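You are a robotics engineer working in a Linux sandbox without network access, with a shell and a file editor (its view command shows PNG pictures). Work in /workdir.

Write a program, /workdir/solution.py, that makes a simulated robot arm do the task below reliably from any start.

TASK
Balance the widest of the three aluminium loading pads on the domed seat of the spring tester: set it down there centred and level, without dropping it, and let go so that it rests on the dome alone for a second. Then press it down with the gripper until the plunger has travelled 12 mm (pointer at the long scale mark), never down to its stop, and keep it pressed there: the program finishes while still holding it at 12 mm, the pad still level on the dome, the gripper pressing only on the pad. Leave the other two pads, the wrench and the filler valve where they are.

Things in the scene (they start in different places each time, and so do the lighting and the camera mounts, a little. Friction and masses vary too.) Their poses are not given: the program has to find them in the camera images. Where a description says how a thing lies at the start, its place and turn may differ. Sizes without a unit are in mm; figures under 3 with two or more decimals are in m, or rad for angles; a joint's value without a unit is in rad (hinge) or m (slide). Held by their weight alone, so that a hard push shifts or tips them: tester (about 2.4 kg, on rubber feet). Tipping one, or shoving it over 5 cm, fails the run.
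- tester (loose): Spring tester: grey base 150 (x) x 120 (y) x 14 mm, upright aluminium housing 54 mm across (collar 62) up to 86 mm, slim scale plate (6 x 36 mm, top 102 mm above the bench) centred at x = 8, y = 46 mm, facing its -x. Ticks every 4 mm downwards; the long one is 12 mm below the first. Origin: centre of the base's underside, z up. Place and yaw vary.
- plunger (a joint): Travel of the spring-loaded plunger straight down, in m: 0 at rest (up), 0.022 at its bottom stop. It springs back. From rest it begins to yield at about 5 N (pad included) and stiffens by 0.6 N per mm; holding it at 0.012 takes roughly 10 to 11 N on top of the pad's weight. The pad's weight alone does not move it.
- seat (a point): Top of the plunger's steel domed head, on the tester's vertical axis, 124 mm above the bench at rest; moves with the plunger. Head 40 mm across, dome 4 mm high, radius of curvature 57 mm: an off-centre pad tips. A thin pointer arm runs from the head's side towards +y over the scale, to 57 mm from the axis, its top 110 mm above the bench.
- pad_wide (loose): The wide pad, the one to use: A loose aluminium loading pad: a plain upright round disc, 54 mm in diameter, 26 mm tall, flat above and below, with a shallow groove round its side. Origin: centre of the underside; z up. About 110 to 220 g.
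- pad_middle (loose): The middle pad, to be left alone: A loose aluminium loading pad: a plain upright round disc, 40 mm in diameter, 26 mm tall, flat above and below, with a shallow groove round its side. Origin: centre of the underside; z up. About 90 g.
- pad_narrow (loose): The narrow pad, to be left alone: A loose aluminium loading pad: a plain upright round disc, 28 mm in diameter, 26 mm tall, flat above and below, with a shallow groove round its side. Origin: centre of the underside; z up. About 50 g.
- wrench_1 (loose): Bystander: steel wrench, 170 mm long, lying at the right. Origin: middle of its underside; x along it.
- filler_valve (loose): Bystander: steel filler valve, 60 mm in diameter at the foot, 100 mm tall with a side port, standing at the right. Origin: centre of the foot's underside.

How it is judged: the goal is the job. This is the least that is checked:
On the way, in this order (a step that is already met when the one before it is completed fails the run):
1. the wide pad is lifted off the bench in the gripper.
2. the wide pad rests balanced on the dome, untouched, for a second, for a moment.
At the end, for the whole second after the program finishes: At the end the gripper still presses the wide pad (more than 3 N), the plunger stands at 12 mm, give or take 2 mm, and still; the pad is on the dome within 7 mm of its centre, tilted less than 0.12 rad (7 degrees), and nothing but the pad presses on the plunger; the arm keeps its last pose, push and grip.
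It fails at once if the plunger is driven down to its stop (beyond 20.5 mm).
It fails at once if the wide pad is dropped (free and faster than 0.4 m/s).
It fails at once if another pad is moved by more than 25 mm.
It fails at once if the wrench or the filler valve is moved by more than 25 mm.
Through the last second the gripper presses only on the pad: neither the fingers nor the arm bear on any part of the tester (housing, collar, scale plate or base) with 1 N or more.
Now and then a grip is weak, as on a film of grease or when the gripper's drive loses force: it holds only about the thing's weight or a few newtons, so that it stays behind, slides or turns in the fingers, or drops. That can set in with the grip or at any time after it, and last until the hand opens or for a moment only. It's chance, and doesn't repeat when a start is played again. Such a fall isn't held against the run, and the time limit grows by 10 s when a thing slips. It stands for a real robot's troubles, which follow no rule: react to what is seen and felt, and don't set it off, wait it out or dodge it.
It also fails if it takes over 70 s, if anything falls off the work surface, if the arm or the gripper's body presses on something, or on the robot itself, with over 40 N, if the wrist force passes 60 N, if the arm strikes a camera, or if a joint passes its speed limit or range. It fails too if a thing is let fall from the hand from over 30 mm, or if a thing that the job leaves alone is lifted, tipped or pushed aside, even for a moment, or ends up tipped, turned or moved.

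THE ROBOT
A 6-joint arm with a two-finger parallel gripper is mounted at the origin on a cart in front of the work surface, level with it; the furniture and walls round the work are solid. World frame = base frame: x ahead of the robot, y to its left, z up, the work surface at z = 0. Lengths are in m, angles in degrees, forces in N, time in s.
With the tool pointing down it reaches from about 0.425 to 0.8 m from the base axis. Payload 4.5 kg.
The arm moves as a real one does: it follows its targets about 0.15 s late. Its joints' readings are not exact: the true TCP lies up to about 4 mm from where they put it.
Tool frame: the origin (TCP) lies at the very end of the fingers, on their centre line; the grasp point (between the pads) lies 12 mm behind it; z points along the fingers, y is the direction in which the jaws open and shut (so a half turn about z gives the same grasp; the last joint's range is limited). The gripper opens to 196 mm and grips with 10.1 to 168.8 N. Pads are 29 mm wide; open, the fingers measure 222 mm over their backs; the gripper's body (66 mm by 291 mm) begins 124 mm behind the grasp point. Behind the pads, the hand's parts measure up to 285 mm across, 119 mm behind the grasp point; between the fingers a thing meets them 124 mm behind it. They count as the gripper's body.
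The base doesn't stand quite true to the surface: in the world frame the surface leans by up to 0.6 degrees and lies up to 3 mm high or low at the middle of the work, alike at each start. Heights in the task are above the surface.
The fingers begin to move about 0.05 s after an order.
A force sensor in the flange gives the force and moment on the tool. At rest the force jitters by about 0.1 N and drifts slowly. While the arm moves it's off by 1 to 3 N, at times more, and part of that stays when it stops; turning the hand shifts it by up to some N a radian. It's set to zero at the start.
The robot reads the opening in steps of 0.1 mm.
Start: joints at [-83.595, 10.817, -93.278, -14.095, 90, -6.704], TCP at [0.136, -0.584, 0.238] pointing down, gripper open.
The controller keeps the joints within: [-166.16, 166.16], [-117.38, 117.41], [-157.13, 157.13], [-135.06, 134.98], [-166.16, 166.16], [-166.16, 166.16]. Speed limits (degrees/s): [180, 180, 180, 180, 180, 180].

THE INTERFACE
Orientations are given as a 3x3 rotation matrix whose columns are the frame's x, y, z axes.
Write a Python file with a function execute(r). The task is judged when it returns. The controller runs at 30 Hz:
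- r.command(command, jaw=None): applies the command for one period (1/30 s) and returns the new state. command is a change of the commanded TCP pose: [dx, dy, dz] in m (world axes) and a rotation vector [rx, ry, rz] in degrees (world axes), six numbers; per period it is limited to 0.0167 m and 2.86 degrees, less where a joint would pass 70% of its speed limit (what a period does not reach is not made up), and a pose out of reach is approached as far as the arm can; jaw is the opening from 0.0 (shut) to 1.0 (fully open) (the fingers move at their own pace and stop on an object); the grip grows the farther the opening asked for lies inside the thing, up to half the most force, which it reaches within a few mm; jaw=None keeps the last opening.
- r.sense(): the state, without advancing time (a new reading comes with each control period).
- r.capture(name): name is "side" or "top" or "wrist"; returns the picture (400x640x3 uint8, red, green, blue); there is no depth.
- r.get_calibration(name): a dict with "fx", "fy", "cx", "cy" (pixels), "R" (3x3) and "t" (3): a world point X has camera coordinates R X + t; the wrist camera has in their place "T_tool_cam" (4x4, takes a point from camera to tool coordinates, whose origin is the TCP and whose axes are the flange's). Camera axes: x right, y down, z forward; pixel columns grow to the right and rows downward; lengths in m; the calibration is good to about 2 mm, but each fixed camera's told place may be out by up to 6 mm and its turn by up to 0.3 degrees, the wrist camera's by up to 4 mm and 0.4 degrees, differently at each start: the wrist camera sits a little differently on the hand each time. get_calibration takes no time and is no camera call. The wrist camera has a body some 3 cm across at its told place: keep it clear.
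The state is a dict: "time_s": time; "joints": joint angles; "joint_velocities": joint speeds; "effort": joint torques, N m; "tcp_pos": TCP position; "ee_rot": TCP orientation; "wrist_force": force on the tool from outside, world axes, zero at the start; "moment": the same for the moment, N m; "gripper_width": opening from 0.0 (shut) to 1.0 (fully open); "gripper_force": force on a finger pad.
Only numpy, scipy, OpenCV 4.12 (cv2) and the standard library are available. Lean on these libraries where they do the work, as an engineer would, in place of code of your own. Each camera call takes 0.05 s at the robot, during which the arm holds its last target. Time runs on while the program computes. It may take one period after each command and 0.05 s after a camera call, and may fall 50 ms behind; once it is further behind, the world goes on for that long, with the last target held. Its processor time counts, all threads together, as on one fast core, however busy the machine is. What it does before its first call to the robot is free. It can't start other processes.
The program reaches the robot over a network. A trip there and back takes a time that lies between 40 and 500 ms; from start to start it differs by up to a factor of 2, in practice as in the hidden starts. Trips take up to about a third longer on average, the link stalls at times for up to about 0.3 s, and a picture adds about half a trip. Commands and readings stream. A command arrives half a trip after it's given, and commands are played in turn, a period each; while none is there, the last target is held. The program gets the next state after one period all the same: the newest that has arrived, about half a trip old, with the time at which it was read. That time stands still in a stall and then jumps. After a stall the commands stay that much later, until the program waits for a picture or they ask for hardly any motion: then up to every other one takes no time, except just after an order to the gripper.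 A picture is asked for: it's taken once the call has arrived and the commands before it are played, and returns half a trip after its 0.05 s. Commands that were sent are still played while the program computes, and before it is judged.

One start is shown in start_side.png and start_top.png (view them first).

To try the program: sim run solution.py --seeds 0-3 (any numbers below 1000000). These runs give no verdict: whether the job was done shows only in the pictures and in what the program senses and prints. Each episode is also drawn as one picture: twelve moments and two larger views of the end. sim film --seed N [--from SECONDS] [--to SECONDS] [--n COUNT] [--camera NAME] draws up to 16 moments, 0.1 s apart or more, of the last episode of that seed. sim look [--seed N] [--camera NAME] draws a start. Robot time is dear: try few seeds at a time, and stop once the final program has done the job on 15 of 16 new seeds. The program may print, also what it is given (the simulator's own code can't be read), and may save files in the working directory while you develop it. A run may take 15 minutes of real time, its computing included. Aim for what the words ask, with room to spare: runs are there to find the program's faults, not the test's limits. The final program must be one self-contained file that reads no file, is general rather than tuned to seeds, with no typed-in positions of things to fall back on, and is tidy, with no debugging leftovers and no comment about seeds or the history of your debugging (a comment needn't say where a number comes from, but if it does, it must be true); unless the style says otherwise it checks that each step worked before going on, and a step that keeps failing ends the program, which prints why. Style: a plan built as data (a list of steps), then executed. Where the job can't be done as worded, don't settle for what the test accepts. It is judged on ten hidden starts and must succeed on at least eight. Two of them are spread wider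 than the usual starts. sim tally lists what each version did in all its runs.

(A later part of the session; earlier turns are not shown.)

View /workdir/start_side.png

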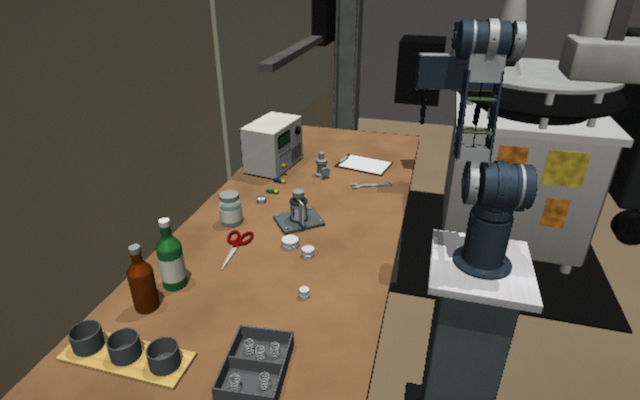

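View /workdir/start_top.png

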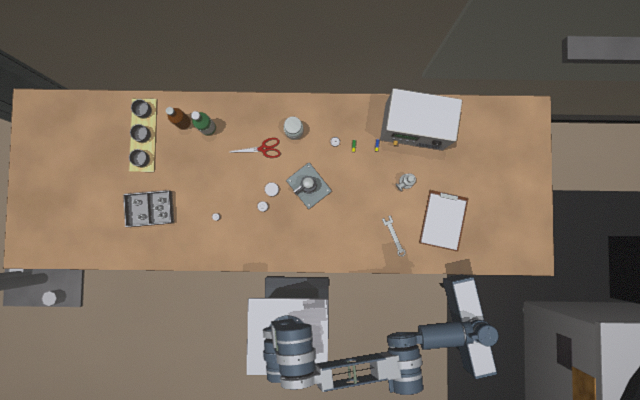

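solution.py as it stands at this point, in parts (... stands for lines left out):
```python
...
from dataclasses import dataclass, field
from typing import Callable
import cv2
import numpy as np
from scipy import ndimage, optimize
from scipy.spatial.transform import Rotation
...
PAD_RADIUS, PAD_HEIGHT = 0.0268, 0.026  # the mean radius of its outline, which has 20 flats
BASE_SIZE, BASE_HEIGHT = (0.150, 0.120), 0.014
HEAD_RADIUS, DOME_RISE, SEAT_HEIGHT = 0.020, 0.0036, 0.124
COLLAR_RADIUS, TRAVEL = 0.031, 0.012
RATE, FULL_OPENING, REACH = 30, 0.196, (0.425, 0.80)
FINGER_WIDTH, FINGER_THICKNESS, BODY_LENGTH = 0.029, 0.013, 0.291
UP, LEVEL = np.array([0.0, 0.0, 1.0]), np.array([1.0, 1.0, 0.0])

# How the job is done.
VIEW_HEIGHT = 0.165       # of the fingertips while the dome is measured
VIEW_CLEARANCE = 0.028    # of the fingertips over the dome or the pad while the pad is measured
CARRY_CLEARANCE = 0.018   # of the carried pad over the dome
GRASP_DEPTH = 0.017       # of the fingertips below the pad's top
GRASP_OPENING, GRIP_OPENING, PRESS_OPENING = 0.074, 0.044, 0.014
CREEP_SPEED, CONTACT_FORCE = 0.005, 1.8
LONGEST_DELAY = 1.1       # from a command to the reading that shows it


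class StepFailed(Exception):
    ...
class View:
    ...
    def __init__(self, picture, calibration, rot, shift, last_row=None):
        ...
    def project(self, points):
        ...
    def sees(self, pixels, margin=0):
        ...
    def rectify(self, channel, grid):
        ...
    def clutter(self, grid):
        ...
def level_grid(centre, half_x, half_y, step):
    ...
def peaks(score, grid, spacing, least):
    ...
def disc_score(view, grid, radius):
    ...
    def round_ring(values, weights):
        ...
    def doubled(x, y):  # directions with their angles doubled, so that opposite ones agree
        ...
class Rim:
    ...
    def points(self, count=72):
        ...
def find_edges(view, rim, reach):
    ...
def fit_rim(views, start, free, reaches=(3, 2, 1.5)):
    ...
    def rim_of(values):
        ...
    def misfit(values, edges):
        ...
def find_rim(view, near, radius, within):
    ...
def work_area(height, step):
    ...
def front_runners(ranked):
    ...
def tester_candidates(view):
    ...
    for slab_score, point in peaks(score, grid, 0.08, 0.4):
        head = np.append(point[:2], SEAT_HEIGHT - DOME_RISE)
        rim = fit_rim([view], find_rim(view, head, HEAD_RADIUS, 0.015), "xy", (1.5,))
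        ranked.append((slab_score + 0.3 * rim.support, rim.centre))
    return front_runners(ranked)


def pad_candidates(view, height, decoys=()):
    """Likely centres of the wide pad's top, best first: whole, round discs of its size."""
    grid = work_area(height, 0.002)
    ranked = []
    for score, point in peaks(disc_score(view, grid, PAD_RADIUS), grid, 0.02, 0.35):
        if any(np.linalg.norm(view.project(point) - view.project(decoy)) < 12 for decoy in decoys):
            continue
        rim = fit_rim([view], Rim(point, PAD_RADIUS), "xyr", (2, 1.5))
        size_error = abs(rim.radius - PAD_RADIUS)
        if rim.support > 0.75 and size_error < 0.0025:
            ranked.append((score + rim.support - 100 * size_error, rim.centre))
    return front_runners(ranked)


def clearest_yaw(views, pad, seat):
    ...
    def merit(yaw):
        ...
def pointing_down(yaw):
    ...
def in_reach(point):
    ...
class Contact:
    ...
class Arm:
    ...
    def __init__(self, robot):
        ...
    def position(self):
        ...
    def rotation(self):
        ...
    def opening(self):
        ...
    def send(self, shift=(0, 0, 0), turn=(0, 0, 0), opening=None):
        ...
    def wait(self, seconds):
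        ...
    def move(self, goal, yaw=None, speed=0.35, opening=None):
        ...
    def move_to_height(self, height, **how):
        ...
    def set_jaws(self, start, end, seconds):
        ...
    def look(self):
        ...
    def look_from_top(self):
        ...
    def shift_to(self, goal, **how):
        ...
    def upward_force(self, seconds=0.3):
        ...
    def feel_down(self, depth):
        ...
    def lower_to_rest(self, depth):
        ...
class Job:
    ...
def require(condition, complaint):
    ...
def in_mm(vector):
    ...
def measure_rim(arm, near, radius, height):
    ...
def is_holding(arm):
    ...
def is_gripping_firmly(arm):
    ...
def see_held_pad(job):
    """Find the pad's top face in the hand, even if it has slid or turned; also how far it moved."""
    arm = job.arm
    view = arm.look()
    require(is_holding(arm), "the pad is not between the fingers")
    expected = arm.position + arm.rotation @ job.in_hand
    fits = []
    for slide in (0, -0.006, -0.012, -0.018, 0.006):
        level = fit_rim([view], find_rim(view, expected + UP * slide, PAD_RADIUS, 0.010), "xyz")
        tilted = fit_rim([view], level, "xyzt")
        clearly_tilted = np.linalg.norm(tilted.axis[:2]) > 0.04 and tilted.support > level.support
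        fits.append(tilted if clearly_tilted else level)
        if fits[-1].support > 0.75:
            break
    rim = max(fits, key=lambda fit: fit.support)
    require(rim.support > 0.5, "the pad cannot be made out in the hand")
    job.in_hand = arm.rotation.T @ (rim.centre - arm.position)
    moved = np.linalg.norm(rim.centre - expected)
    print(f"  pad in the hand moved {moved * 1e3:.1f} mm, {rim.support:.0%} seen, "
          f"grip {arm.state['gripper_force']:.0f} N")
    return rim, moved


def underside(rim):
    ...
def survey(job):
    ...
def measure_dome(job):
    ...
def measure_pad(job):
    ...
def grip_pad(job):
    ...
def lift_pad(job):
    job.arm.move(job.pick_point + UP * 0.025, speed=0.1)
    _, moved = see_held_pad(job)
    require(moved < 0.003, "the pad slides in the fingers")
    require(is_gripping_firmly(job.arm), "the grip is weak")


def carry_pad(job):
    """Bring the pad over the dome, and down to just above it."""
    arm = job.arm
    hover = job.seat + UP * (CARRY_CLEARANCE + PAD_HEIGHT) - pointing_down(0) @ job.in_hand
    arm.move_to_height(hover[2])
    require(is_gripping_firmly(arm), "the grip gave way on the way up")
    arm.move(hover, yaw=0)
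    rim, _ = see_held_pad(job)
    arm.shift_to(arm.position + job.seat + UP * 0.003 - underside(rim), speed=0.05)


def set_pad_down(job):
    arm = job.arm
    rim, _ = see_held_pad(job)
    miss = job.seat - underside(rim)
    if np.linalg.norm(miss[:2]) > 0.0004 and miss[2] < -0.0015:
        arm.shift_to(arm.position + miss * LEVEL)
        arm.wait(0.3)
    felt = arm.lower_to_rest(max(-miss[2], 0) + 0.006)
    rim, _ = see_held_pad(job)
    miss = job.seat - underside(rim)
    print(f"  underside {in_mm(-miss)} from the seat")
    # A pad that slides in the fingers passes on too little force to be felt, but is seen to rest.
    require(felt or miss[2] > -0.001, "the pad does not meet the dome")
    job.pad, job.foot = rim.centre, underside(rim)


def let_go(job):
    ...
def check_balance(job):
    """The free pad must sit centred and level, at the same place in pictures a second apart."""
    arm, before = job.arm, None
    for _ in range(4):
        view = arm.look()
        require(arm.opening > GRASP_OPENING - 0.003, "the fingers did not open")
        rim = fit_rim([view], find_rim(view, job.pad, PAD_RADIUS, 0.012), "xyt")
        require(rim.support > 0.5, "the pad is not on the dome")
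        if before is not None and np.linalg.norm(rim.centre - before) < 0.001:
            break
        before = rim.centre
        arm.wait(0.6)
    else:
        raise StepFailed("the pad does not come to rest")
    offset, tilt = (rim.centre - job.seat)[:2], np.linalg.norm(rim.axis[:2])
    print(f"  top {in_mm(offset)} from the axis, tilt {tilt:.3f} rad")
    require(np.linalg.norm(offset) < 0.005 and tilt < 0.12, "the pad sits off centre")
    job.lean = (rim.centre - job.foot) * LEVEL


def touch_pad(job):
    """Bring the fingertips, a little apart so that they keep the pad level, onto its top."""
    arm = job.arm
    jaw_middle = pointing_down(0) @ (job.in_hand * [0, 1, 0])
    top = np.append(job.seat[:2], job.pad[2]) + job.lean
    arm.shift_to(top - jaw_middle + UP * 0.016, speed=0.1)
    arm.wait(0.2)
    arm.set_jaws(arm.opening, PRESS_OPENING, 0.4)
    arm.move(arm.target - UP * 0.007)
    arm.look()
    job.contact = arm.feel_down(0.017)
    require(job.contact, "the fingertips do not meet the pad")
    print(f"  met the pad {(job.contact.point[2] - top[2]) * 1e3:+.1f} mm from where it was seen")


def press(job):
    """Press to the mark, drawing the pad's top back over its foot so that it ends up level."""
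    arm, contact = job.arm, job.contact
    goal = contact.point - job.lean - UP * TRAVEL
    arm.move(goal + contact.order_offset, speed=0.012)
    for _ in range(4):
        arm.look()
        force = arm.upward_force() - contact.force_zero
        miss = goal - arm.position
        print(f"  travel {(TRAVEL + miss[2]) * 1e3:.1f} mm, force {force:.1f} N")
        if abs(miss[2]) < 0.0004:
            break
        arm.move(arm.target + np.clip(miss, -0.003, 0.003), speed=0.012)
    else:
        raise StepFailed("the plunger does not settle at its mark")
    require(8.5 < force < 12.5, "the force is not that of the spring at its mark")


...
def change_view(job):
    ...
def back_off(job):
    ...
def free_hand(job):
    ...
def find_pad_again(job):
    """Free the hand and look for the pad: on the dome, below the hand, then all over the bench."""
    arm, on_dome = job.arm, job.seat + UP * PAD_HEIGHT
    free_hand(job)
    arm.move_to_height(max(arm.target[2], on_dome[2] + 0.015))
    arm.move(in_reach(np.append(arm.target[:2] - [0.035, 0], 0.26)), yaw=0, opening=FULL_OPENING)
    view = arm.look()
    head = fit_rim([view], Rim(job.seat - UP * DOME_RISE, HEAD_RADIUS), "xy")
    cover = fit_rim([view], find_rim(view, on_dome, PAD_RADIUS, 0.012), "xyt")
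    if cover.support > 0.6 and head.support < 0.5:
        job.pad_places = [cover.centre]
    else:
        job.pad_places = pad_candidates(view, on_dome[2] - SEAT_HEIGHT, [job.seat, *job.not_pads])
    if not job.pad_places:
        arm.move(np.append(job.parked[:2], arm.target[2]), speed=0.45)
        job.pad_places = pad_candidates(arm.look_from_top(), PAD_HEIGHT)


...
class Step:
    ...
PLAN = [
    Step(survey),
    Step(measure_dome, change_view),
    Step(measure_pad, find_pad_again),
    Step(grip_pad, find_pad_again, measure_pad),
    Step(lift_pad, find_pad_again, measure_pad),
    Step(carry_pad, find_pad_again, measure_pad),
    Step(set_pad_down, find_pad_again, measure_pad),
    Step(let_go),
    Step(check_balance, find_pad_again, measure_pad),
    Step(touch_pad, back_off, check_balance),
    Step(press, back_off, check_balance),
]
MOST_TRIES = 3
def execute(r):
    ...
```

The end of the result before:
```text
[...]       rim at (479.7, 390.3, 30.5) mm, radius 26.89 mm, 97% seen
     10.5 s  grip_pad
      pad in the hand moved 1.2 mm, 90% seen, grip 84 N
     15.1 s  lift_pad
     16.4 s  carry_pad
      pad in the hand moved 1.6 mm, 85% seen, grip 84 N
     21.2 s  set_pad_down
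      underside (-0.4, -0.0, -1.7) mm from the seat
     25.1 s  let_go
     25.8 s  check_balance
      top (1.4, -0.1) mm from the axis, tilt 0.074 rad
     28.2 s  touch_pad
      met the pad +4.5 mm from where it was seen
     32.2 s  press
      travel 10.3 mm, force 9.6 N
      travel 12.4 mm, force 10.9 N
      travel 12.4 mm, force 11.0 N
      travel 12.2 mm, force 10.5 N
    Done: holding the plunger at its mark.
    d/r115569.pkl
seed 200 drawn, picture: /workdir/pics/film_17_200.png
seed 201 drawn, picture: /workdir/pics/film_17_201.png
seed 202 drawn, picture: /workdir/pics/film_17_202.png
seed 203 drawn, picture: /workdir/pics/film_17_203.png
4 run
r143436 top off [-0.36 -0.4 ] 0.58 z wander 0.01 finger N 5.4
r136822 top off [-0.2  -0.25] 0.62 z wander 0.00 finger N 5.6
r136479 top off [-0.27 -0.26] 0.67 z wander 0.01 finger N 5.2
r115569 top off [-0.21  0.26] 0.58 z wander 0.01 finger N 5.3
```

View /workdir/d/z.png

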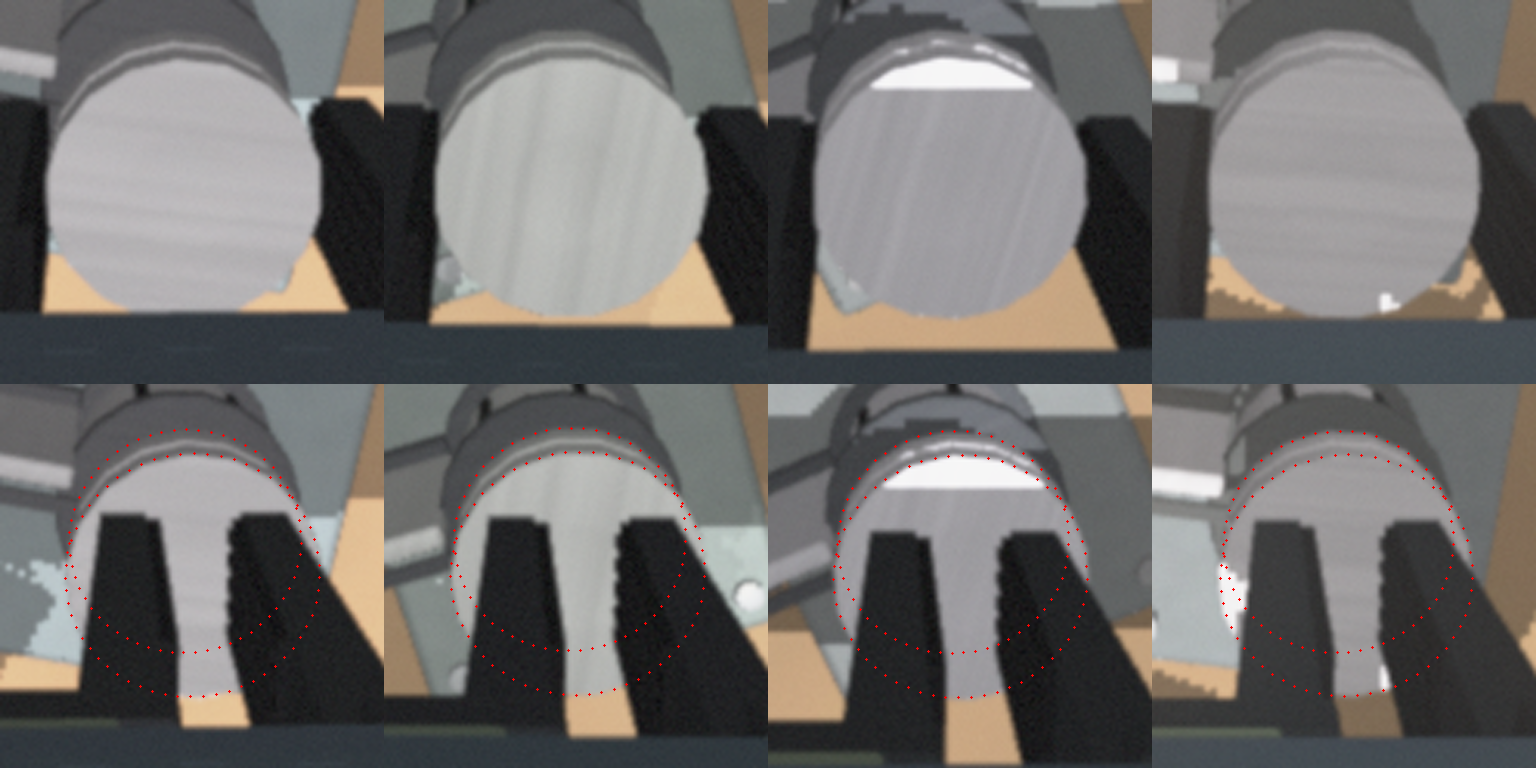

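```bash
cd /workdir; python3 - <<'E'
s=open('solution.py').read()
def rep(a,b):
    global s
    assert s.count(a)==1,(a,s.count(a)); s=s.replace(a,b)
rep('''    moved = np.linalg.norm(rim.centre - expected)
    print(f"  pad in the hand moved {moved * 1e3:.1f} mm, ''','''    moved = rim.centre - expected
    print(f"  pad in the hand moved {in_mm(moved)}, ''')
rep("require(moved < 0.003,","require(np.linalg.norm(moved) < 0.003,")
rep('''    rim, _ = see_held_pad(job)
    miss = job.seat - underside(rim)
    print''','''    rim, moved = see_held_pad(job)
    if felt and moved[2] > 0.0007:  # the dome pushed it up in the fingers, so it hangs free again
        arm.move(arm.target - UP * moved[2], speed=0.01)
        rim, _ = see_held_pad(job)
    miss = job.seat - underside(rim)
    print''')
rep('''    for _ in range(4):
        arm.look()
        force''','''    for corrections_left in (3, 2, 1, 0):
        arm.look()
        force''')
rep("if abs(miss[2]) < 0.0004:","if abs(miss[2]) < 0.0005 or not corrections_left:")
rep('''    else:
        raise StepFailed("the plunger does not settle at its mark")
''','''    require(abs(miss[2]) < 0.001, "the plunger does not settle at its mark")
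''')
rep("GRASP_DEPTH = 0.017","GRASP_DEPTH = 0.016")
rep("arm.move(arm.target - UP * 0.007)","arm.move(arm.target - UP * 0.006)")
rep("arm.feel_down(0.017)","arm.feel_down(0.018)")
open('solution.py','w').write(s)
E
cat > exp.py <<'E'

_c=carry_pad;_n=[]
def _carry(job):
    if _n: return _c(job)
    _n.append(1);arm=job.arm
    # leave the pad 12 mm from where it was, then go on to the dome with an empty hand
    arm.move(job.pick_point+[0.012,0,0.025]);arm.move(job.pick_point+[0.012,0,0.001],speed=.05);arm.wait(.4)
    arm.set_jaws(.05,.074,.4);arm.wait(.2);arm.move_to_height(job.seat[2]+.028);arm.move(job.seat+UP*.028,yaw=0,opening=.044)
    see_held_pad(job)
PLAN[5]=Step(_carry,find_pad_again,measure_pad)
E
cat solution.py exp.py rec.py > dev.py; sim run dev.py --seeds 203;  cat solution.py rec.py > dev.py; sim run dev.py --seeds 200 | tail -18
```

```text
seed 203: ran (70.4 s, 0.56 s of it while the program computed)
  peaks (forces smoothed over 0.04 s; joint_speed as a share of its limit): {'wrist_N': 10.96, 'joint_speed': 0.24}
  printed:
      0.0 s  survey
      0.0 s  measure_dome
      rim at (634.8, -160.3, 123.6) mm, radius 20.17 mm, 92% seen
      5.7 s  measure_pad
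      rim at (479.7, 390.4, 30.5) mm, radius 26.89 mm, 96% seen
     10.5 s  grip_pad
      pad in the hand moved (0.5, 0.4, 1.0) mm, 92% seen, grip 84 N
     15.2 s  lift_pad
      pad in the hand moved (-0.0, -0.0, -0.0) mm, 92% seen, grip 84 N
     16.4 s  _carry
      failed: the pad is not between the fingers
     25.3 s  measure_pad
      rim at (578.1, -463.3, 23.4) mm, radius 26.80 mm, 0% seen
      failed: the wide pad is not to be seen lying flat
     32.8 s  measure_pad
      rim at (491.9, 390.5, 30.4) mm, radius 26.92 mm, 97% seen
     41.1 s  grip_pad
      pad in the hand moved (0.3, 0.3, 0.9) mm, 89% seen, grip 84 N
     45.9 s  lift_pad
      pad in the hand moved (0.1, 0.1, 0.2) mm, 90% seen, grip 84 N
     47.2 s  _carry
      pad in the hand moved (-0.5, -0.1, -1.9) mm, 80% seen, grip 84 N
     52.0 s  set_pad_down
      pad in the hand moved (0.0, 0.0, 0.2) mm, 82% seen, grip 84 N
      pad in the hand moved (-0.0, -0.0, 0.0) mm, 84% seen, grip 84 N
      underside (-0.4, -0.0, -1.8) mm from the seat
     55.9 s  let_go
     56.6 s  check_balance
      top (1.1, 0.3) mm from the axis, tilt 0.052 rad
     59.0 s  touch_pad
      met the pad +4.7 mm from where it was seen
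     63.2 s  press
      travel 10.3 mm, force 9.4 N
      travel 12.5 mm, force 10.9 N
    Done: holding the plunger at its mark.
    d/r115569.pkl
seed 203 drawn, picture: /workdir/pics/film_18_203.png
1 run
     13.9 s  carry_pad
      pad in the hand moved (-0.1, -0.0, -0.3) mm, 86% seen, grip 84 N
     18.0 s  set_pad_down
      pad in the hand moved (0.1, 0.0, 0.2) mm, 80% seen, grip 84 N
      pad in the hand moved (0.0, -0.0, 0.1) mm, 83% seen, grip 84 N
      underside (-0.3, 0.0, -1.2) mm from the seat
     21.6 s  let_go
     22.2 s  check_balance
      top (0.9, 1.1) mm from the axis, tilt 0.043 rad
     24.4 s  touch_pad
      met the pad +1.9 mm from where it was seen
     28.9 s  press
      travel 10.8 mm, force 9.8 N
      travel 12.0 mm, force 10.7 N
    Done: holding the plunger at its mark.
    d/r143436.pkl
seed 200 drawn, picture: /workdir/pics/film_19_200.png
1 run
```

```bash
cd /workdir; python3 - <<'E'
s=open('solution.py').read()
def rep(a,b):
    global s
    assert s.count(a)==1,(a,s.count(a)); s=s.replace(a,b)
rep("def pad_candidates(view, height, decoys=()):","def pad_candidates(view, height, decoys=(), least_support=0.75):")
rep("rim.support > 0.75 and size_error","rim.support > least_support and size_error")
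rep('''        job.pad_places = pad_candidates(view, on_dome[2] - SEAT_HEIGHT, [job.seat, *job.not_pads])
''','''        decoys = [job.seat, *job.not_pads]
        job.pad_places = (pad_candidates(view, on_dome[2] - SEAT_HEIGHT, decoys, 0.9)
                          or pad_candidates(arm.look_from_top(), PAD_HEIGHT, decoys, 0.9))
''')
open('solution.py','w').write(s)
E
cat solution.py exp.py rec.py > dev.py; sim run dev.py --seeds 203 | grep -v "in the hand"; awk 'length>100' solution.py; cat solution.py
```

```text
seed 203: ran (61.9 s, 0.59 s of it while the program computed)
  peaks (forces smoothed over 0.04 s; joint_speed as a share of its limit): {'wrist_N': 10.86, 'joint_speed': 0.24}
  printed:
      0.0 s  survey
      0.0 s  measure_dome
      rim at (634.8, -160.3, 123.6) mm, radius 20.16 mm, 92% seen
      5.8 s  measure_pad
      rim at (479.7, 390.4, 30.5) mm, radius 26.89 mm, 97% seen
     10.6 s  grip_pad
     15.2 s  lift_pad
     16.5 s  _carry
      failed: the pad is not between the fingers
     25.4 s  measure_pad
      rim at (491.8, 390.5, 30.4) mm, radius 26.94 mm, 99% seen
     31.1 s  grip_pad
     35.6 s  lift_pad
     36.9 s  _carry
     41.9 s  set_pad_down
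      underside (0.6, -0.0, -0.9) mm from the seat
     47.3 s  let_go
     48.0 s  check_balance
      top (2.9, -0.4) mm from the axis, tilt 0.070 rad
     50.4 s  touch_pad
      met the pad +3.8 mm from where it was seen
     54.8 s  press
      travel 10.3 mm, force 9.9 N
      travel 12.4 mm, force 11.2 N
    Done: holding the plunger at its mark.
    d/r115569.pkl
seed 203 drawn, picture: /workdir/pics/film_20_203.png
1 run
"""Balance the wide loading pad on the spring tester's dome, then press it down 12 mm.

The top camera gives rough places. The wrist camera then measures the rim of the dome and
the rim of the pad, on the bench and in the hand; as one camera measures both, the errors of
its mounting and of the arm largely cancel. Heights of contact come from the force sensor.
The job is the list PLAN at the end of the file.
"""
from dataclasses import dataclass, field
from typing import Callable

import cv2
import numpy as np
from scipy import ndimage, optimize
from scipy.spatial.transform import Rotation

cv2.setNumThreads(1)

# The things and the robot (m, N, s).
PAD_RADIUS, PAD_HEIGHT = 0.0268, 0.026  # the mean radius of its outline, which has 20 flats
BASE_SIZE, BASE_HEIGHT = (0.150, 0.120), 0.014
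HEAD_RADIUS, DOME_RISE, SEAT_HEIGHT = 0.020, 0.0036, 0.124
COLLAR_RADIUS, TRAVEL = 0.031, 0.012
RATE, FULL_OPENING, REACH = 30, 0.196, (0.425, 0.80)
FINGER_WIDTH, FINGER_THICKNESS, BODY_LENGTH = 0.029, 0.013, 0.291
UP, LEVEL = np.array([0.0, 0.0, 1.0]), np.array([1.0, 1.0, 0.0])

# How the job is done.
VIEW_HEIGHT = 0.165       # of the fingertips while the dome is measured
VIEW_CLEARANCE = 0.028    # of the fingertips over the dome or the pad while the pad is measured
CARRY_CLEARANCE = 0.018   # of the carried pad over the dome
GRASP_DEPTH = 0.016       # of the fingertips below the pad's top
GRASP_OPENING, GRIP_OPENING, PRESS_OPENING = 0.074, 0.044, 0.014
CREEP_SPEED, CONTACT_FORCE = 0.005, 1.8
LONGEST_DELAY = 1.1       # from a command to the reading that shows it


class StepFailed(Exception):
    """A step's check did not pass."""


# ---------------------------------------------------------------- seeing

class View:
    """A picture together with the pose of its camera (camera point = rot @ X + shift)."""

    def __init__(self, picture, calibration, rot, shift, last_row=None):
        self.rot, self.shift = np.asarray(rot), np.asarray(shift)
        self.eye = -self.rot.T @ self.shift
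        self.focal = np.array([calibration["fx"], calibration["fy"]])
        self.centre = np.array([calibration["cx"], calibration["cy"]])
        self.limit = np.array([picture.shape[1] - 1, last_row or picture.shape[0] - 1])
        self.colour = picture.astype(np.float32)
        red, blue = self.colour[..., 0], self.colour[..., 2]
        self.metal = 2 * blue - red  # high on bare metal, low on the bench in light or shade
        self.warmth = (red - blue) / (red + blue + 1)

    def project(self, points):
        local = points @ self.rot.T + self.shift
        return local[..., :2] / local[..., 2:] * self.focal + self.centre

    def sees(self, pixels, margin=0):
        return np.all((pixels >= margin) & (pixels <= self.limit - margin), axis=-1)

    def rectify(self, channel, grid):
        """The channel at the grid's world points; NaN where the camera does not see them."""
        pixels = self.project(grid).astype(np.float32)
        values = cv2.remap(channel, pixels, None, cv2.INTER_LINEAR)
        return np.where(self.sees(pixels), values, np.nan)

    def clutter(self, grid):
        """1 where a grid point does not have the bench's colour, 0 where it has, else NaN."""
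        warmth = self.rectify(self.warmth, grid)
        ratio = warmth / np.nanmedian(warmth)
        return np.where(np.isnan(ratio), np.nan, (ratio < 0.5) | (ratio > 1.8)).astype(np.float32)


def level_grid(centre, half_x, half_y, step):
    """World points of a level grid round centre; rows go along x, columns along y."""
    nx, ny = round(half_x / step), round(half_y / step)
    x, y = np.mgrid[-nx:nx + 1, -ny:ny + 1] * step
    return np.dstack([x, y, 0 * x]) + centre


def peaks(score, grid, spacing, least):
    """The reachable maxima of score, spacing apart, as (score, world point), best first."""
    distance = np.hypot(grid[..., 0], grid[..., 1])
    score = np.where((distance > REACH[0] - 0.05) & (distance < REACH[1] + 0.01), score, 0)
    found = []
    while score.max() > least and len(found) < 4:
        point = grid[np.unravel_index(score.argmax(), score.shape)]
        found.append((score.max(), point))
        score[np.hypot(grid[..., 0] - point[0], grid[..., 1] - point[1]) < spacing] = 0
    return found


def disc_score(view, grid, radius):
    """How much of a circle round each grid point is an edge, best if brighter inside (up to 1)."""
    step = grid[1, 0, 0] - grid[0, 0, 0]
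    plane = cv2.GaussianBlur(view.rectify(view.metal, grid), (3, 3), 0)
    slopes = np.nan_to_num(np.gradient(plane))
    slopes /= np.hypot(*slopes) + 2500 * step
    offsets = level_grid(0, radius + 2 * step, radius + 2 * step, step)[..., :2]
    distance = np.linalg.norm(offsets, axis=-1)
    ring = np.clip(1 - abs(distance - radius) / step, 0, 1)
    inward = -offsets.transpose(2, 0, 1) / np.maximum(distance, step)

    def round_ring(values, weights):
        return cv2.filter2D(values, -1, weights * ring / ring.sum(), borderType=cv2.BORDER_CONSTANT)

    def doubled(x, y):  # directions with their angles doubled, so that opposite ones agree
        return x * x - y * y, 2 * x * y

    bright_inside = sum(map(round_ring, slopes, inward))
    either_way = sum(map(round_ring, doubled(*slopes), doubled(*inward)))
    return 0.35 * bright_inside + 0.65 * either_way


@dataclass
class Rim:
    """A measured circular edge; support is the share of its visible part that was found."""
    centre: np.ndarray
    radius: float
    support: float = 0.0
    axis: np.ndarray = field(default_factory=UP.copy)

    def points(self, count=72):
        angle = np.linspace(0, 2 * np.pi, count, endpoint=False)
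        first = np.cross([0, 1, 0], self.axis)
        first /= np.linalg.norm(first)
        second = np.cross(self.axis, first)
        spokes = np.outer(np.cos(angle), first) + np.outer(np.sin(angle), second)
        return self.centre + self.radius * spokes


def find_edges(view, rim, reach):
    """The innermost clear edges within reach pixels of the rim: pixels, normals, which exist."""
    pixels = view.project(rim.points())
    tangent = np.roll(pixels, -1, 0) - np.roll(pixels, 1, 0)
    normal = tangent[:, ::-1] * [1, -1] / np.linalg.norm(tangent, axis=1, keepdims=True)
    normal *= np.sign(np.sum(normal * (pixels - pixels.mean(0))))
    along = np.arange(-reach - 2, reach + 2.01, 0.25)
    probes = (pixels[:, None] + normal[:, None] * along[:, None]).astype(np.float32)
    profile = cv2.remap(view.colour, probes, None, cv2.INTER_CUBIC)
    slope = 4 * ndimage.gaussian_filter1d(profile, 2.5, axis=1, order=1)[:, 8:-8]
    strength = np.sqrt(np.mean(slope ** 2, axis=2))
    inner = strength[:, 1:-1]
    crest = (inner >= strength[:, :-2]) & (inner > strength[:, 2:])
    crest &= inner > np.maximum(2.5, 0.2 * inner.max(1, keepdims=True))
    real = crest.any(1) & view.sees(pixels, 3)
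    return pixels + normal * along[9:-9][crest.argmax(1), None], normal, real


def fit_rim(views, start, free, reaches=(3, 2, 1.5)):
    """Fit a circle to the edges in the views. free: which of x, y, z, r(adius), t(ilt) vary."""
    chosen = np.array([name in free for name in "xyzrtt"])

    def rim_of(values):
        change = np.zeros(6)
        change[chosen] = values * 1e-3
        axis = start.axis + np.append(change[4:] / start.radius, 0)
        return Rim(start.centre + change[:3], start.radius + change[3],
                   axis=axis / np.linalg.norm(axis))

    def misfit(values, edges):
        points = rim_of(values).points()
        return np.concatenate([np.sum((view.project(points) - pixels) * normal, axis=1)[real]
                               for view, (pixels, normal, real) in zip(views, edges)])

    values = np.zeros(chosen.sum())
    for reach in reaches:
        edges = [find_edges(view, rim_of(values), reach) for view in views]
        if min(real.mean() for _, _, real in edges) < 0.25:
            return Rim(start.centre, start.radius)
        values = optimize.least_squares(misfit, values, args=(edges,), loss="cauchy",
                                        f_scale=0.12 * reach + 0.1, max_nfev=15, xtol=1e-3).x
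    rim = rim_of(values)
    in_view = np.concatenate([view.sees(view.project(rim.points()), 3) for view in views])
    rim.support = np.sum(abs(misfit(values, edges)) < 0.6) / max(in_view.sum(), 0.75 * in_view.size)
    return rim


def find_rim(view, near, radius, within):
    """The best level rim of this radius close to near, at near's height."""
    half = within + radius + 0.005
    grid = level_grid(near, half, half, 0.001)
    score = disc_score(view, grid, radius)
    score[np.linalg.norm(grid - near, axis=-1) > within] = -1
    return Rim(grid[np.unravel_index(score.argmax(), score.shape)], radius)


def work_area(height, step):
    """A level grid over all that lies ahead of the robot and within its reach."""
    return level_grid(np.array([np.mean(REACH), 0, height]), 0.33, REACH[1], step)


def front_runners(ranked):
    """Of (score, place) pairs, the places that score nearly as well as the best, best first."""
    ranked = sorted(ranked, key=lambda item: -item[0])
    return [place for score, place in ranked if score > ranked[0][0] - 0.2]


def tester_candidates(view):
    """Likely centres of the plunger head's rim, best first: a bright disc over a grey slab."""
    grid = work_area(BASE_HEIGHT, 0.004)
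    clutter = np.nan_to_num(view.clutter(grid))
    offsets = level_grid(0, 0.12, 0.12, 0.004)
    score = np.zeros(clutter.shape)
    for yaw in range(0, 180, 10):
        local = offsets @ Rotation.from_euler("z", yaw, degrees=True).as_matrix()
        outside = np.max(abs(local[..., :2]) - np.array(BASE_SIZE) / 2, axis=-1)
        slab, border = outside < 0, (outside > 0) & (outside < 0.016)
        template = slab / slab.sum() - border / border.sum()
        score = np.maximum(score, cv2.filter2D(clutter, -1, template))
    ranked = []
    for slab_score, point in peaks(score, grid, 0.08, 0.4):
        head = np.append(point[:2], SEAT_HEIGHT - DOME_RISE)
        rim = fit_rim([view], find_rim(view, head, HEAD_RADIUS, 0.015), "xy", (1.5,))
        ranked.append((slab_score + 0.3 * rim.support, rim.centre))
    return front_runners(ranked)


def pad_candidates(view, height, decoys=(), least_support=0.75):
    """Likely centres of the wide pad's top, best first: whole, round discs of its size."""
    grid = work_area(height, 0.002)
    ranked = []
    for score, point in peaks(disc_score(view, grid, PAD_RADIUS), grid, 0.02, 0.35):
        if any(np.linalg.norm(view.project(point) - view.project(decoy)) < 12 for decoy in decoys):
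            continue
        rim = fit_rim([view], Rim(point, PAD_RADIUS), "xyr", (2, 1.5))
        size_error = abs(rim.radius - PAD_RADIUS)
        if rim.support > least_support and size_error < 0.0025:
            ranked.append((score + rim.support - 100 * size_error, rim.centre))
    return front_runners(ranked)


def clearest_yaw(views, pad, seat):
    """The turn of the hand that leaves its open fingers most room beside the pad."""
    if pad[2] > seat[2]:
        return 0.0
    step, half = 0.001, 0.09
    grid = level_grid(pad - UP * PAD_HEIGHT / 2, half, half, step)
    blocked = np.linalg.norm((grid - seat)[..., :2], axis=-1) < COLLAR_RADIUS
    if pad[2] - PAD_HEIGHT < seat[2] - SEAT_HEIGHT + 0.7 * BASE_HEIGHT:  # not on the grey base
        clutter = np.fmin.reduce([view.clutter(grid) for view in views]) > 0
        clutter &= np.linalg.norm((grid - pad)[..., :2], axis=-1) > PAD_RADIUS + 0.004
        blocked |= ndimage.binary_opening(clutter, iterations=2)
    blocked[0, 0] = True  # the distance transform needs at least one obstacle
    room = ndimage.distance_transform_edt(~blocked, step)
    room -= ndimage.distance_transform_edt(blocked, step)
    middle = np.array([0, (GRASP_OPENING + FINGER_THICKNESS) / 2, 0])
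    finger = level_grid(middle, FINGER_WIDTH / 2, FINGER_THICKNESS / 2, 0.002).reshape(-1, 3)
    fingers = np.vstack([finger, -finger])

    def merit(yaw):
        cells = ((fingers @ pointing_down(yaw).T)[:, :2] + half) / step
        clearance = ndimage.map_coordinates(room, cells.T, order=1).min()
        body_end = pointing_down(yaw)[:, 1] * BODY_LENGTH / 2
        outreach = max(np.hypot(*(pad + side * body_end)[:2]) for side in (1, -1))
        return min(clearance, 0.018) - 5e-5 * abs(yaw) - 0.2 * max(outreach - 0.76, 0)

    return max(np.arange(-90.0, 91.0, 5.0), key=merit)


# ---------------------------------------------------------------- moving and feeling

def pointing_down(yaw):
    """The tool's orientation; at yaw 0 the jaws open along y and the camera is on the far side."""
    return Rotation.from_euler("z", yaw, degrees=True).as_matrix() @ np.diag([1.0, -1.0, -1.0])


def in_reach(point):
    """The point, moved towards or away from the base as far as the arm's reach demands."""
    radius = np.hypot(point[0], point[1])
    return np.append(point[:2] * np.clip(radius, *REACH) / radius, point[2])


@dataclass
class Contact:
    """Where a downward touch began."""
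    point: np.ndarray         # of the TCP, as read
    order_offset: np.ndarray  # commanded less read position, before the touch
    force_zero: float         # upward force read before the touch


class Arm:
    """Smooth moves, pictures at standstill and feeling for contact, over a link with delay."""

    def __init__(self, robot):
        self.robot, self.state = robot, robot.sense()
        self.target, self.target_rot = self.position, self.rotation
        self.lens = robot.get_calibration("wrist")
        self.last_row = None

    @property
    def position(self):
        return np.array(self.state["tcp_pos"])

    @property
    def rotation(self):
        return np.array(self.state["ee_rot"])

    @property
    def opening(self):
        return self.state["gripper_width"] * FULL_OPENING

    def send(self, shift=(0, 0, 0), turn=(0, 0, 0), opening=None):
< truncated lines 338-383 >
...]).T
        eye = self.position + self.rotation @ mount[:3, 3]
        return View(picture, self.lens, rot, -rot @ eye, self.last_row)

    def look_from_top(self):
        calibration = self.robot.get_calibration("top")
        return View(self.robot.capture("top"), calibration, calibration["R"], calibration["t"])

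    def shift_to(self, goal, **how):
        """From standstill, move so that the read position, not the commanded one, becomes goal."""
        self.move(self.target + goal - self.position, **how)

    def upward_force(self, seconds=0.3):
        readings = []
        for _ in range(round(seconds * RATE)):
            self.send()
            readings.append(self.state["wrist_force"][2])
        return np.mean(readings)

    def feel_down(self, depth):
        """From standstill, creep down by at most depth until something is met."""
        zero = self.upward_force()
        start, order_offset = self.position, self.target - self.position
        floor = self.target[2] - depth
        heights, forces = [start[2]], [0.0]
        periods_left = round(LONGEST_DELAY * RATE)
        while periods_left:
            if self.target[2] > floor:
                self.send(-UP * CREEP_SPEED / RATE)
            else:
                self.send()
                periods_left -= 1
            heights.append(self.position[2])
            forces.append(self.state["wrist_force"][2] - zero)
            if min(forces[-4:]) > CONTACT_FORCE:
                return Contact(np.append(start[:2], np.mean(heights[-5:-3])), order_offset, zero)
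        return None

    def lower_to_rest(self, depth):
        """Creep down until the held thing rests, then ease off; whether a contact was felt."""
        contact = self.feel_down(depth)
        if contact:
            self.move(contact.point + contact.order_offset + UP * 0.0005, speed=0.02)
        return contact is not None


# ---------------------------------------------------------------- the steps

@dataclass
class Job:
    """What the steps have found out so far, in the world frame as the arm reads it."""
    arm: Arm
    parked: np.ndarray              # where the hand is out of the top camera's way
    tester_places: list = None
    pad_places: list = None
    not_pads: list = field(default_factory=list)
    view_height: float = VIEW_HEIGHT
    seat: np.ndarray = None         # top of the dome at rest
    pad: np.ndarray = None          # centre of the pad's top face where it last rested
    grasp_yaw: float = 0.0
    pick_point: np.ndarray = None   # the TCP when it gripped the pad
    in_hand: np.ndarray = None      # centre of the pad's top face in the tool frame
    foot: np.ndarray = None         # centre of the pad's underside on the dome
    lean: np.ndarray = None         # how far the free pad's top lies to the side of its foot
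    contact: Contact = None         # of the fingertips with the pad on the dome


def require(condition, complaint):
    if not condition:
        raise StepFailed(complaint)


def in_mm(vector):
    return "(" + ", ".join(f"{value * 1e3:.1f}" for value in vector) + ") mm"


def measure_rim(arm, near, radius, height):
    """Triangulate a rim from its left and its right. Gives its centre or None, and the views."""
    views = []
    camera_offset = (pointing_down(0) @ np.asarray(arm.lens["T_tool_cam"])[:3, 3])[1]
    first_side = 1 if arm.target[1] + camera_offset > near[1] else -1
    for side in (first_side, -first_side):
        place = np.append(near[:2] + [-0.045, side * 0.045 - camera_offset], height)
        arm.move(in_reach(place), yaw=0, opening=FULL_OPENING)
        views.append(arm.look())
    found = [fit_rim([view], find_rim(view, near, radius, 0.03), "xyr") for view in views]
    if min(rim.support for rim in found) < 0.35:
        return None, views
    rays = np.column_stack([rim.centre - view.eye for rim, view in zip(found, views)])
    lengths = np.linalg.lstsq(rays * [1, -1], views[1].eye - views[0].eye, rcond=None)[0]
    rim = fit_rim(views, Rim(views[0].eye + rays[:, 0] * lengths[0], radius), "xyzr", (2.5, 1.5))
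    print(f"  rim at {in_mm(rim.centre)}, radius {rim.radius * 1e3:.2f} mm, "
          f"{rim.support:.0%} seen")
    matches = (rim.support > 0.5 and abs(rim.radius - radius) < 0.0012
               and abs(rim.centre[2] - near[2]) < 0.03)
    return (rim.centre if matches else None), views


def is_holding(arm):
    return abs(arm.opening - 2 * PAD_RADIUS) < 0.003


def is_gripping_firmly(arm):
    return is_holding(arm) and arm.state["gripper_force"] > 20


def see_held_pad(job):
    """Find the pad's top face in the hand, even if it has slid or turned; also how far it moved."""
    arm = job.arm
    view = arm.look()
    require(is_holding(arm), "the pad is not between the fingers")
    expected = arm.position + arm.rotation @ job.in_hand
    fits = []
    for slide in (0, -0.006, -0.012, -0.018, 0.006):
        level = fit_rim([view], find_rim(view, expected + UP * slide, PAD_RADIUS, 0.010), "xyz")
        tilted = fit_rim([view], level, "xyzt")
        clearly_tilted = np.linalg.norm(tilted.axis[:2]) > 0.04 and tilted.support > level.support
        fits.append(tilted if clearly_tilted else level)
        if fits[-1].support > 0.75:
            break
    rim = max(fits, key=lambda fit: fit.support)
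    require(rim.support > 0.5, "the pad cannot be made out in the hand")
    job.in_hand = arm.rotation.T @ (rim.centre - arm.position)
    moved = rim.centre - expected
    print(f"  pad in the hand moved {in_mm(moved)}, {rim.support:.0%} seen, "
          f"grip {arm.state['gripper_force']:.0f} N")
    return rim, moved


def underside(rim):
    return rim.centre - rim.axis * PAD_HEIGHT


def survey(job):
    view = job.arm.look_from_top()
    job.tester_places = tester_candidates(view)
    job.pad_places = pad_candidates(view, PAD_HEIGHT)
    require(job.tester_places, "the top camera shows no tester")


def measure_dome(job):
    head, _ = measure_rim(job.arm, job.tester_places[0], HEAD_RADIUS, job.view_height)
    require(head is not None, "no dome is seen where the top camera suggested one")
    job.seat = head + UP * DOME_RISE


def measure_pad(job):
    for place in job.pad_places[:2]:
        height = max(job.seat[2], place[2]) + VIEW_CLEARANCE
        top, views = measure_rim(job.arm, place, PAD_RADIUS, height)
        if top is not None:
            job.pad, job.grasp_yaw = top, clearest_yaw(views, top, job.seat)
            return
        job.not_pads.append(place)
    raise StepFailed("the wide pad is not to be seen lying flat")


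def grip_pad(job):
    arm = job.arm
    arm.move(np.append(job.pad[:2], arm.target[2]), yaw=job.grasp_yaw, opening=GRASP_OPENING)
    arm.move(job.pad + UP * 0.015)
    view = arm.look()
    rim = fit_rim([view], find_rim(view, job.pad, PAD_RADIUS, 0.010), "xy")
    require(rim.support > 0.5, "the pad is not below the open fingers")
    arm.shift_to(rim.centre - UP * GRASP_DEPTH, speed=0.08)
    arm.wait(0.2)
    arm.set_jaws(GRASP_OPENING, GRIP_OPENING, 0.6)
    job.pick_point, job.in_hand = arm.target, np.array([0, 0, -GRASP_DEPTH])
    see_held_pad(job)
    require(is_gripping_firmly(arm), "the grip is weak")


def lift_pad(job):
    job.arm.move(job.pick_point + UP * 0.025, speed=0.1)
    _, moved = see_held_pad(job)
    require(np.linalg.norm(moved) < 0.003, "the pad slides in the fingers")
    require(is_gripping_firmly(job.arm), "the grip is weak")


def carry_pad(job):
    """Bring the pad over the dome, and down to just above it."""
    arm = job.arm
    hover = job.seat + UP * (CARRY_CLEARANCE + PAD_HEIGHT) - pointing_down(0) @ job.in_hand
    arm.move_to_height(hover[2])
    require(is_gripping_firmly(arm), "the grip gave way on the way up")
    arm.move(hover, yaw=0)
    rim, _ = see_held_pad(job)
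    arm.shift_to(arm.position + job.seat + UP * 0.003 - underside(rim), speed=0.05)


def set_pad_down(job):
    arm = job.arm
    rim, _ = see_held_pad(job)
    miss = job.seat - underside(rim)
    if np.linalg.norm(miss[:2]) > 0.0004 and miss[2] < -0.0015:
        arm.shift_to(arm.position + miss * LEVEL)
        arm.wait(0.3)
    felt = arm.lower_to_rest(max(-miss[2], 0) + 0.006)
    rim, moved = see_held_pad(job)
    if felt and moved[2] > 0.0007:  # the dome pushed it up in the fingers, so it hangs free again
        arm.move(arm.target - UP * moved[2], speed=0.01)
        rim, _ = see_held_pad(job)
    miss = job.seat - underside(rim)
    print(f"  underside {in_mm(-miss)} from the seat")
    # A pad that slides in the fingers passes on too little force to be felt, but is seen to rest.
    require(felt or miss[2] > -0.001, "the pad does not meet the dome")
    job.pad, job.foot = rim.centre, underside(rim)


def let_go(job):
    job.arm.set_jaws(2 * PAD_RADIUS - 0.004, 2 * PAD_RADIUS + 0.004, 0.5)
    job.arm.set_jaws(2 * PAD_RADIUS + 0.004, GRASP_OPENING + 0.01, 0.2)


def check_balance(job):
    """The free pad must sit centred and level, at the same place in pictures a second apart."""
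    arm, before = job.arm, None
    for _ in range(4):
        view = arm.look()
        require(arm.opening > GRASP_OPENING - 0.003, "the fingers did not open")
        rim = fit_rim([view], find_rim(view, job.pad, PAD_RADIUS, 0.012), "xyt")
        require(rim.support > 0.5, "the pad is not on the dome")
        if before is not None and np.linalg.norm(rim.centre - before) < 0.001:
            break
        before = rim.centre
        arm.wait(0.6)
    else:
        raise StepFailed("the pad does not come to rest")
    offset, tilt = (rim.centre - job.seat)[:2], np.linalg.norm(rim.axis[:2])
    print(f"  top {in_mm(offset)} from the axis, tilt {tilt:.3f} rad")
    require(np.linalg.norm(offset) < 0.005 and tilt < 0.12, "the pad sits off centre")
    job.lean = (rim.centre - job.foot) * LEVEL


def touch_pad(job):
    """Bring the fingertips, a little apart so that they keep the pad level, onto its top."""
    arm = job.arm
    jaw_middle = pointing_down(0) @ (job.in_hand * [0, 1, 0])
    top = np.append(job.seat[:2], job.pad[2]) + job.lean
    arm.shift_to(top - jaw_middle + UP * 0.016, speed=0.1)
    arm.wait(0.2)
    arm.set_jaws(arm.opening, PRESS_OPENING, 0.4)
    arm.move(arm.target - UP * 0.006)
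    arm.look()
    job.contact = arm.feel_down(0.018)
    require(job.contact, "the fingertips do not meet the pad")
    print(f"  met the pad {(job.contact.point[2] - top[2]) * 1e3:+.1f} mm from where it was seen")


def press(job):
    """Press to the mark, drawing the pad's top back over its foot so that it ends up level."""
    arm, contact = job.arm, job.contact
    goal = contact.point - job.lean - UP * TRAVEL
    arm.move(goal + contact.order_offset, speed=0.012)
    for corrections_left in (3, 2, 1, 0):
        arm.look()
        force = arm.upward_force() - contact.force_zero
        miss = goal - arm.position
        print(f"  travel {(TRAVEL + miss[2]) * 1e3:.1f} mm, force {force:.1f} N")
        if abs(miss[2]) < 0.0005 or not corrections_left:
            break
        arm.move(arm.target + np.clip(miss, -0.003, 0.003), speed=0.012)
    require(abs(miss[2]) < 0.001, "the plunger does not settle at its mark")
    require(8.5 < force < 12.5, "the force is not that of the spring at its mark")


# ---------------------------------------------------------------- recovering

def change_view(job):
    """Try the next likely place of the tester, and from higher up, which moves the shadows."""
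    job.tester_places.append(job.tester_places.pop(0))
    job.view_height += 0.03


def back_off(job):
    """Let the plunger come up slowly, and open the hand above the pad."""
    job.arm.move_to_height(job.pad[2] + 0.016, speed=0.04)
    job.arm.wait(0.2)
    job.arm.set_jaws(job.arm.opening, GRASP_OPENING, 0.4)


def free_hand(job):
    """Put a pad still held back where it came from, or else on the dome below; then open."""
    arm = job.arm
    if is_holding(arm):
        if np.linalg.norm((arm.target - job.pick_point)[:2]) < 0.01:
            arm.move(job.pick_point + UP * 0.015, speed=0.25)
            arm.move(job.pick_point, speed=0.05)
        else:
            arm.lower_to_rest(CARRY_CLEARANCE + 0.005)
        arm.wait(0.3)
    if arm.opening < GRASP_OPENING:
        arm.set_jaws(arm.opening, GRASP_OPENING, 0.4)
        arm.wait(0.2)


def find_pad_again(job):
    """Free the hand and look for the pad: on the dome, below the hand, then all over the bench."""
    arm, on_dome = job.arm, job.seat + UP * PAD_HEIGHT
    free_hand(job)
    arm.move_to_height(max(arm.target[2], on_dome[2] + 0.015))
    arm.move(in_reach(np.append(arm.target[:2] - [0.035, 0], 0.26)), yaw=0, opening=FULL_OPENING)
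    view = arm.look()
    head = fit_rim([view], Rim(job.seat - UP * DOME_RISE, HEAD_RADIUS), "xy")
    cover = fit_rim([view], find_rim(view, on_dome, PAD_RADIUS, 0.012), "xyt")
    if cover.support > 0.6 and head.support < 0.5:
        job.pad_places = [cover.centre]
    else:
        decoys = [job.seat, *job.not_pads]
        job.pad_places = (pad_candidates(view, on_dome[2] - SEAT_HEIGHT, decoys, 0.9)
                          or pad_candidates(arm.look_from_top(), PAD_HEIGHT, decoys, 0.9))
    if not job.pad_places:
        arm.move(np.append(job.parked[:2], arm.target[2]), speed=0.45)
        job.pad_places = pad_candidates(arm.look_from_top(), PAD_HEIGHT)


# ---------------------------------------------------------------- the plan

@dataclass(frozen=True)
class Step:
    """An action; when its check fails, recover runs and the plan goes on from resume."""
    action: Callable
    recover: Callable = None
    resume: Callable = None


PLAN = [
    Step(survey),
    Step(measure_dome, change_view),
    Step(measure_pad, find_pad_again),
    Step(grip_pad, find_pad_again, measure_pad),
    Step(lift_pad, find_pad_again, measure_pad),
    Step(carry_pad, find_pad_again, measure_pad),
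    Step(set_pad_down, find_pad_again, measure_pad),
    Step(let_go),
    Step(check_balance, find_pad_again, measure_pad),
    Step(touch_pad, back_off, check_balance),
    Step(press, back_off, check_balance),
]
MOST_TRIES = 3


def execute(r):
    arm = Arm(r)
    job = Job(arm, parked=arm.position)
    actions = [step.action for step in PLAN]
    failures = dict.fromkeys(actions, 0)
    index = 0
    while index < len(PLAN):
        step = PLAN[index]
        print(f"{job.arm.state['time_s']:5.1f} s  {step.action.__name__}")
        try:
            step.action(job)
            index += 1
        except StepFailed as why:
            print(f"  failed: {why}")
            failures[step.action] += 1
            if failures[step.action] == MOST_TRIES:
                print(f"Giving up: {step.action.__name__} failed {MOST_TRIES} times ({why}).")
                return
            if step.recover:
                step.recover(job)
            index = actions.index(step.resume or step.action)
    print("Done: holding the plunger at its mark.")
```

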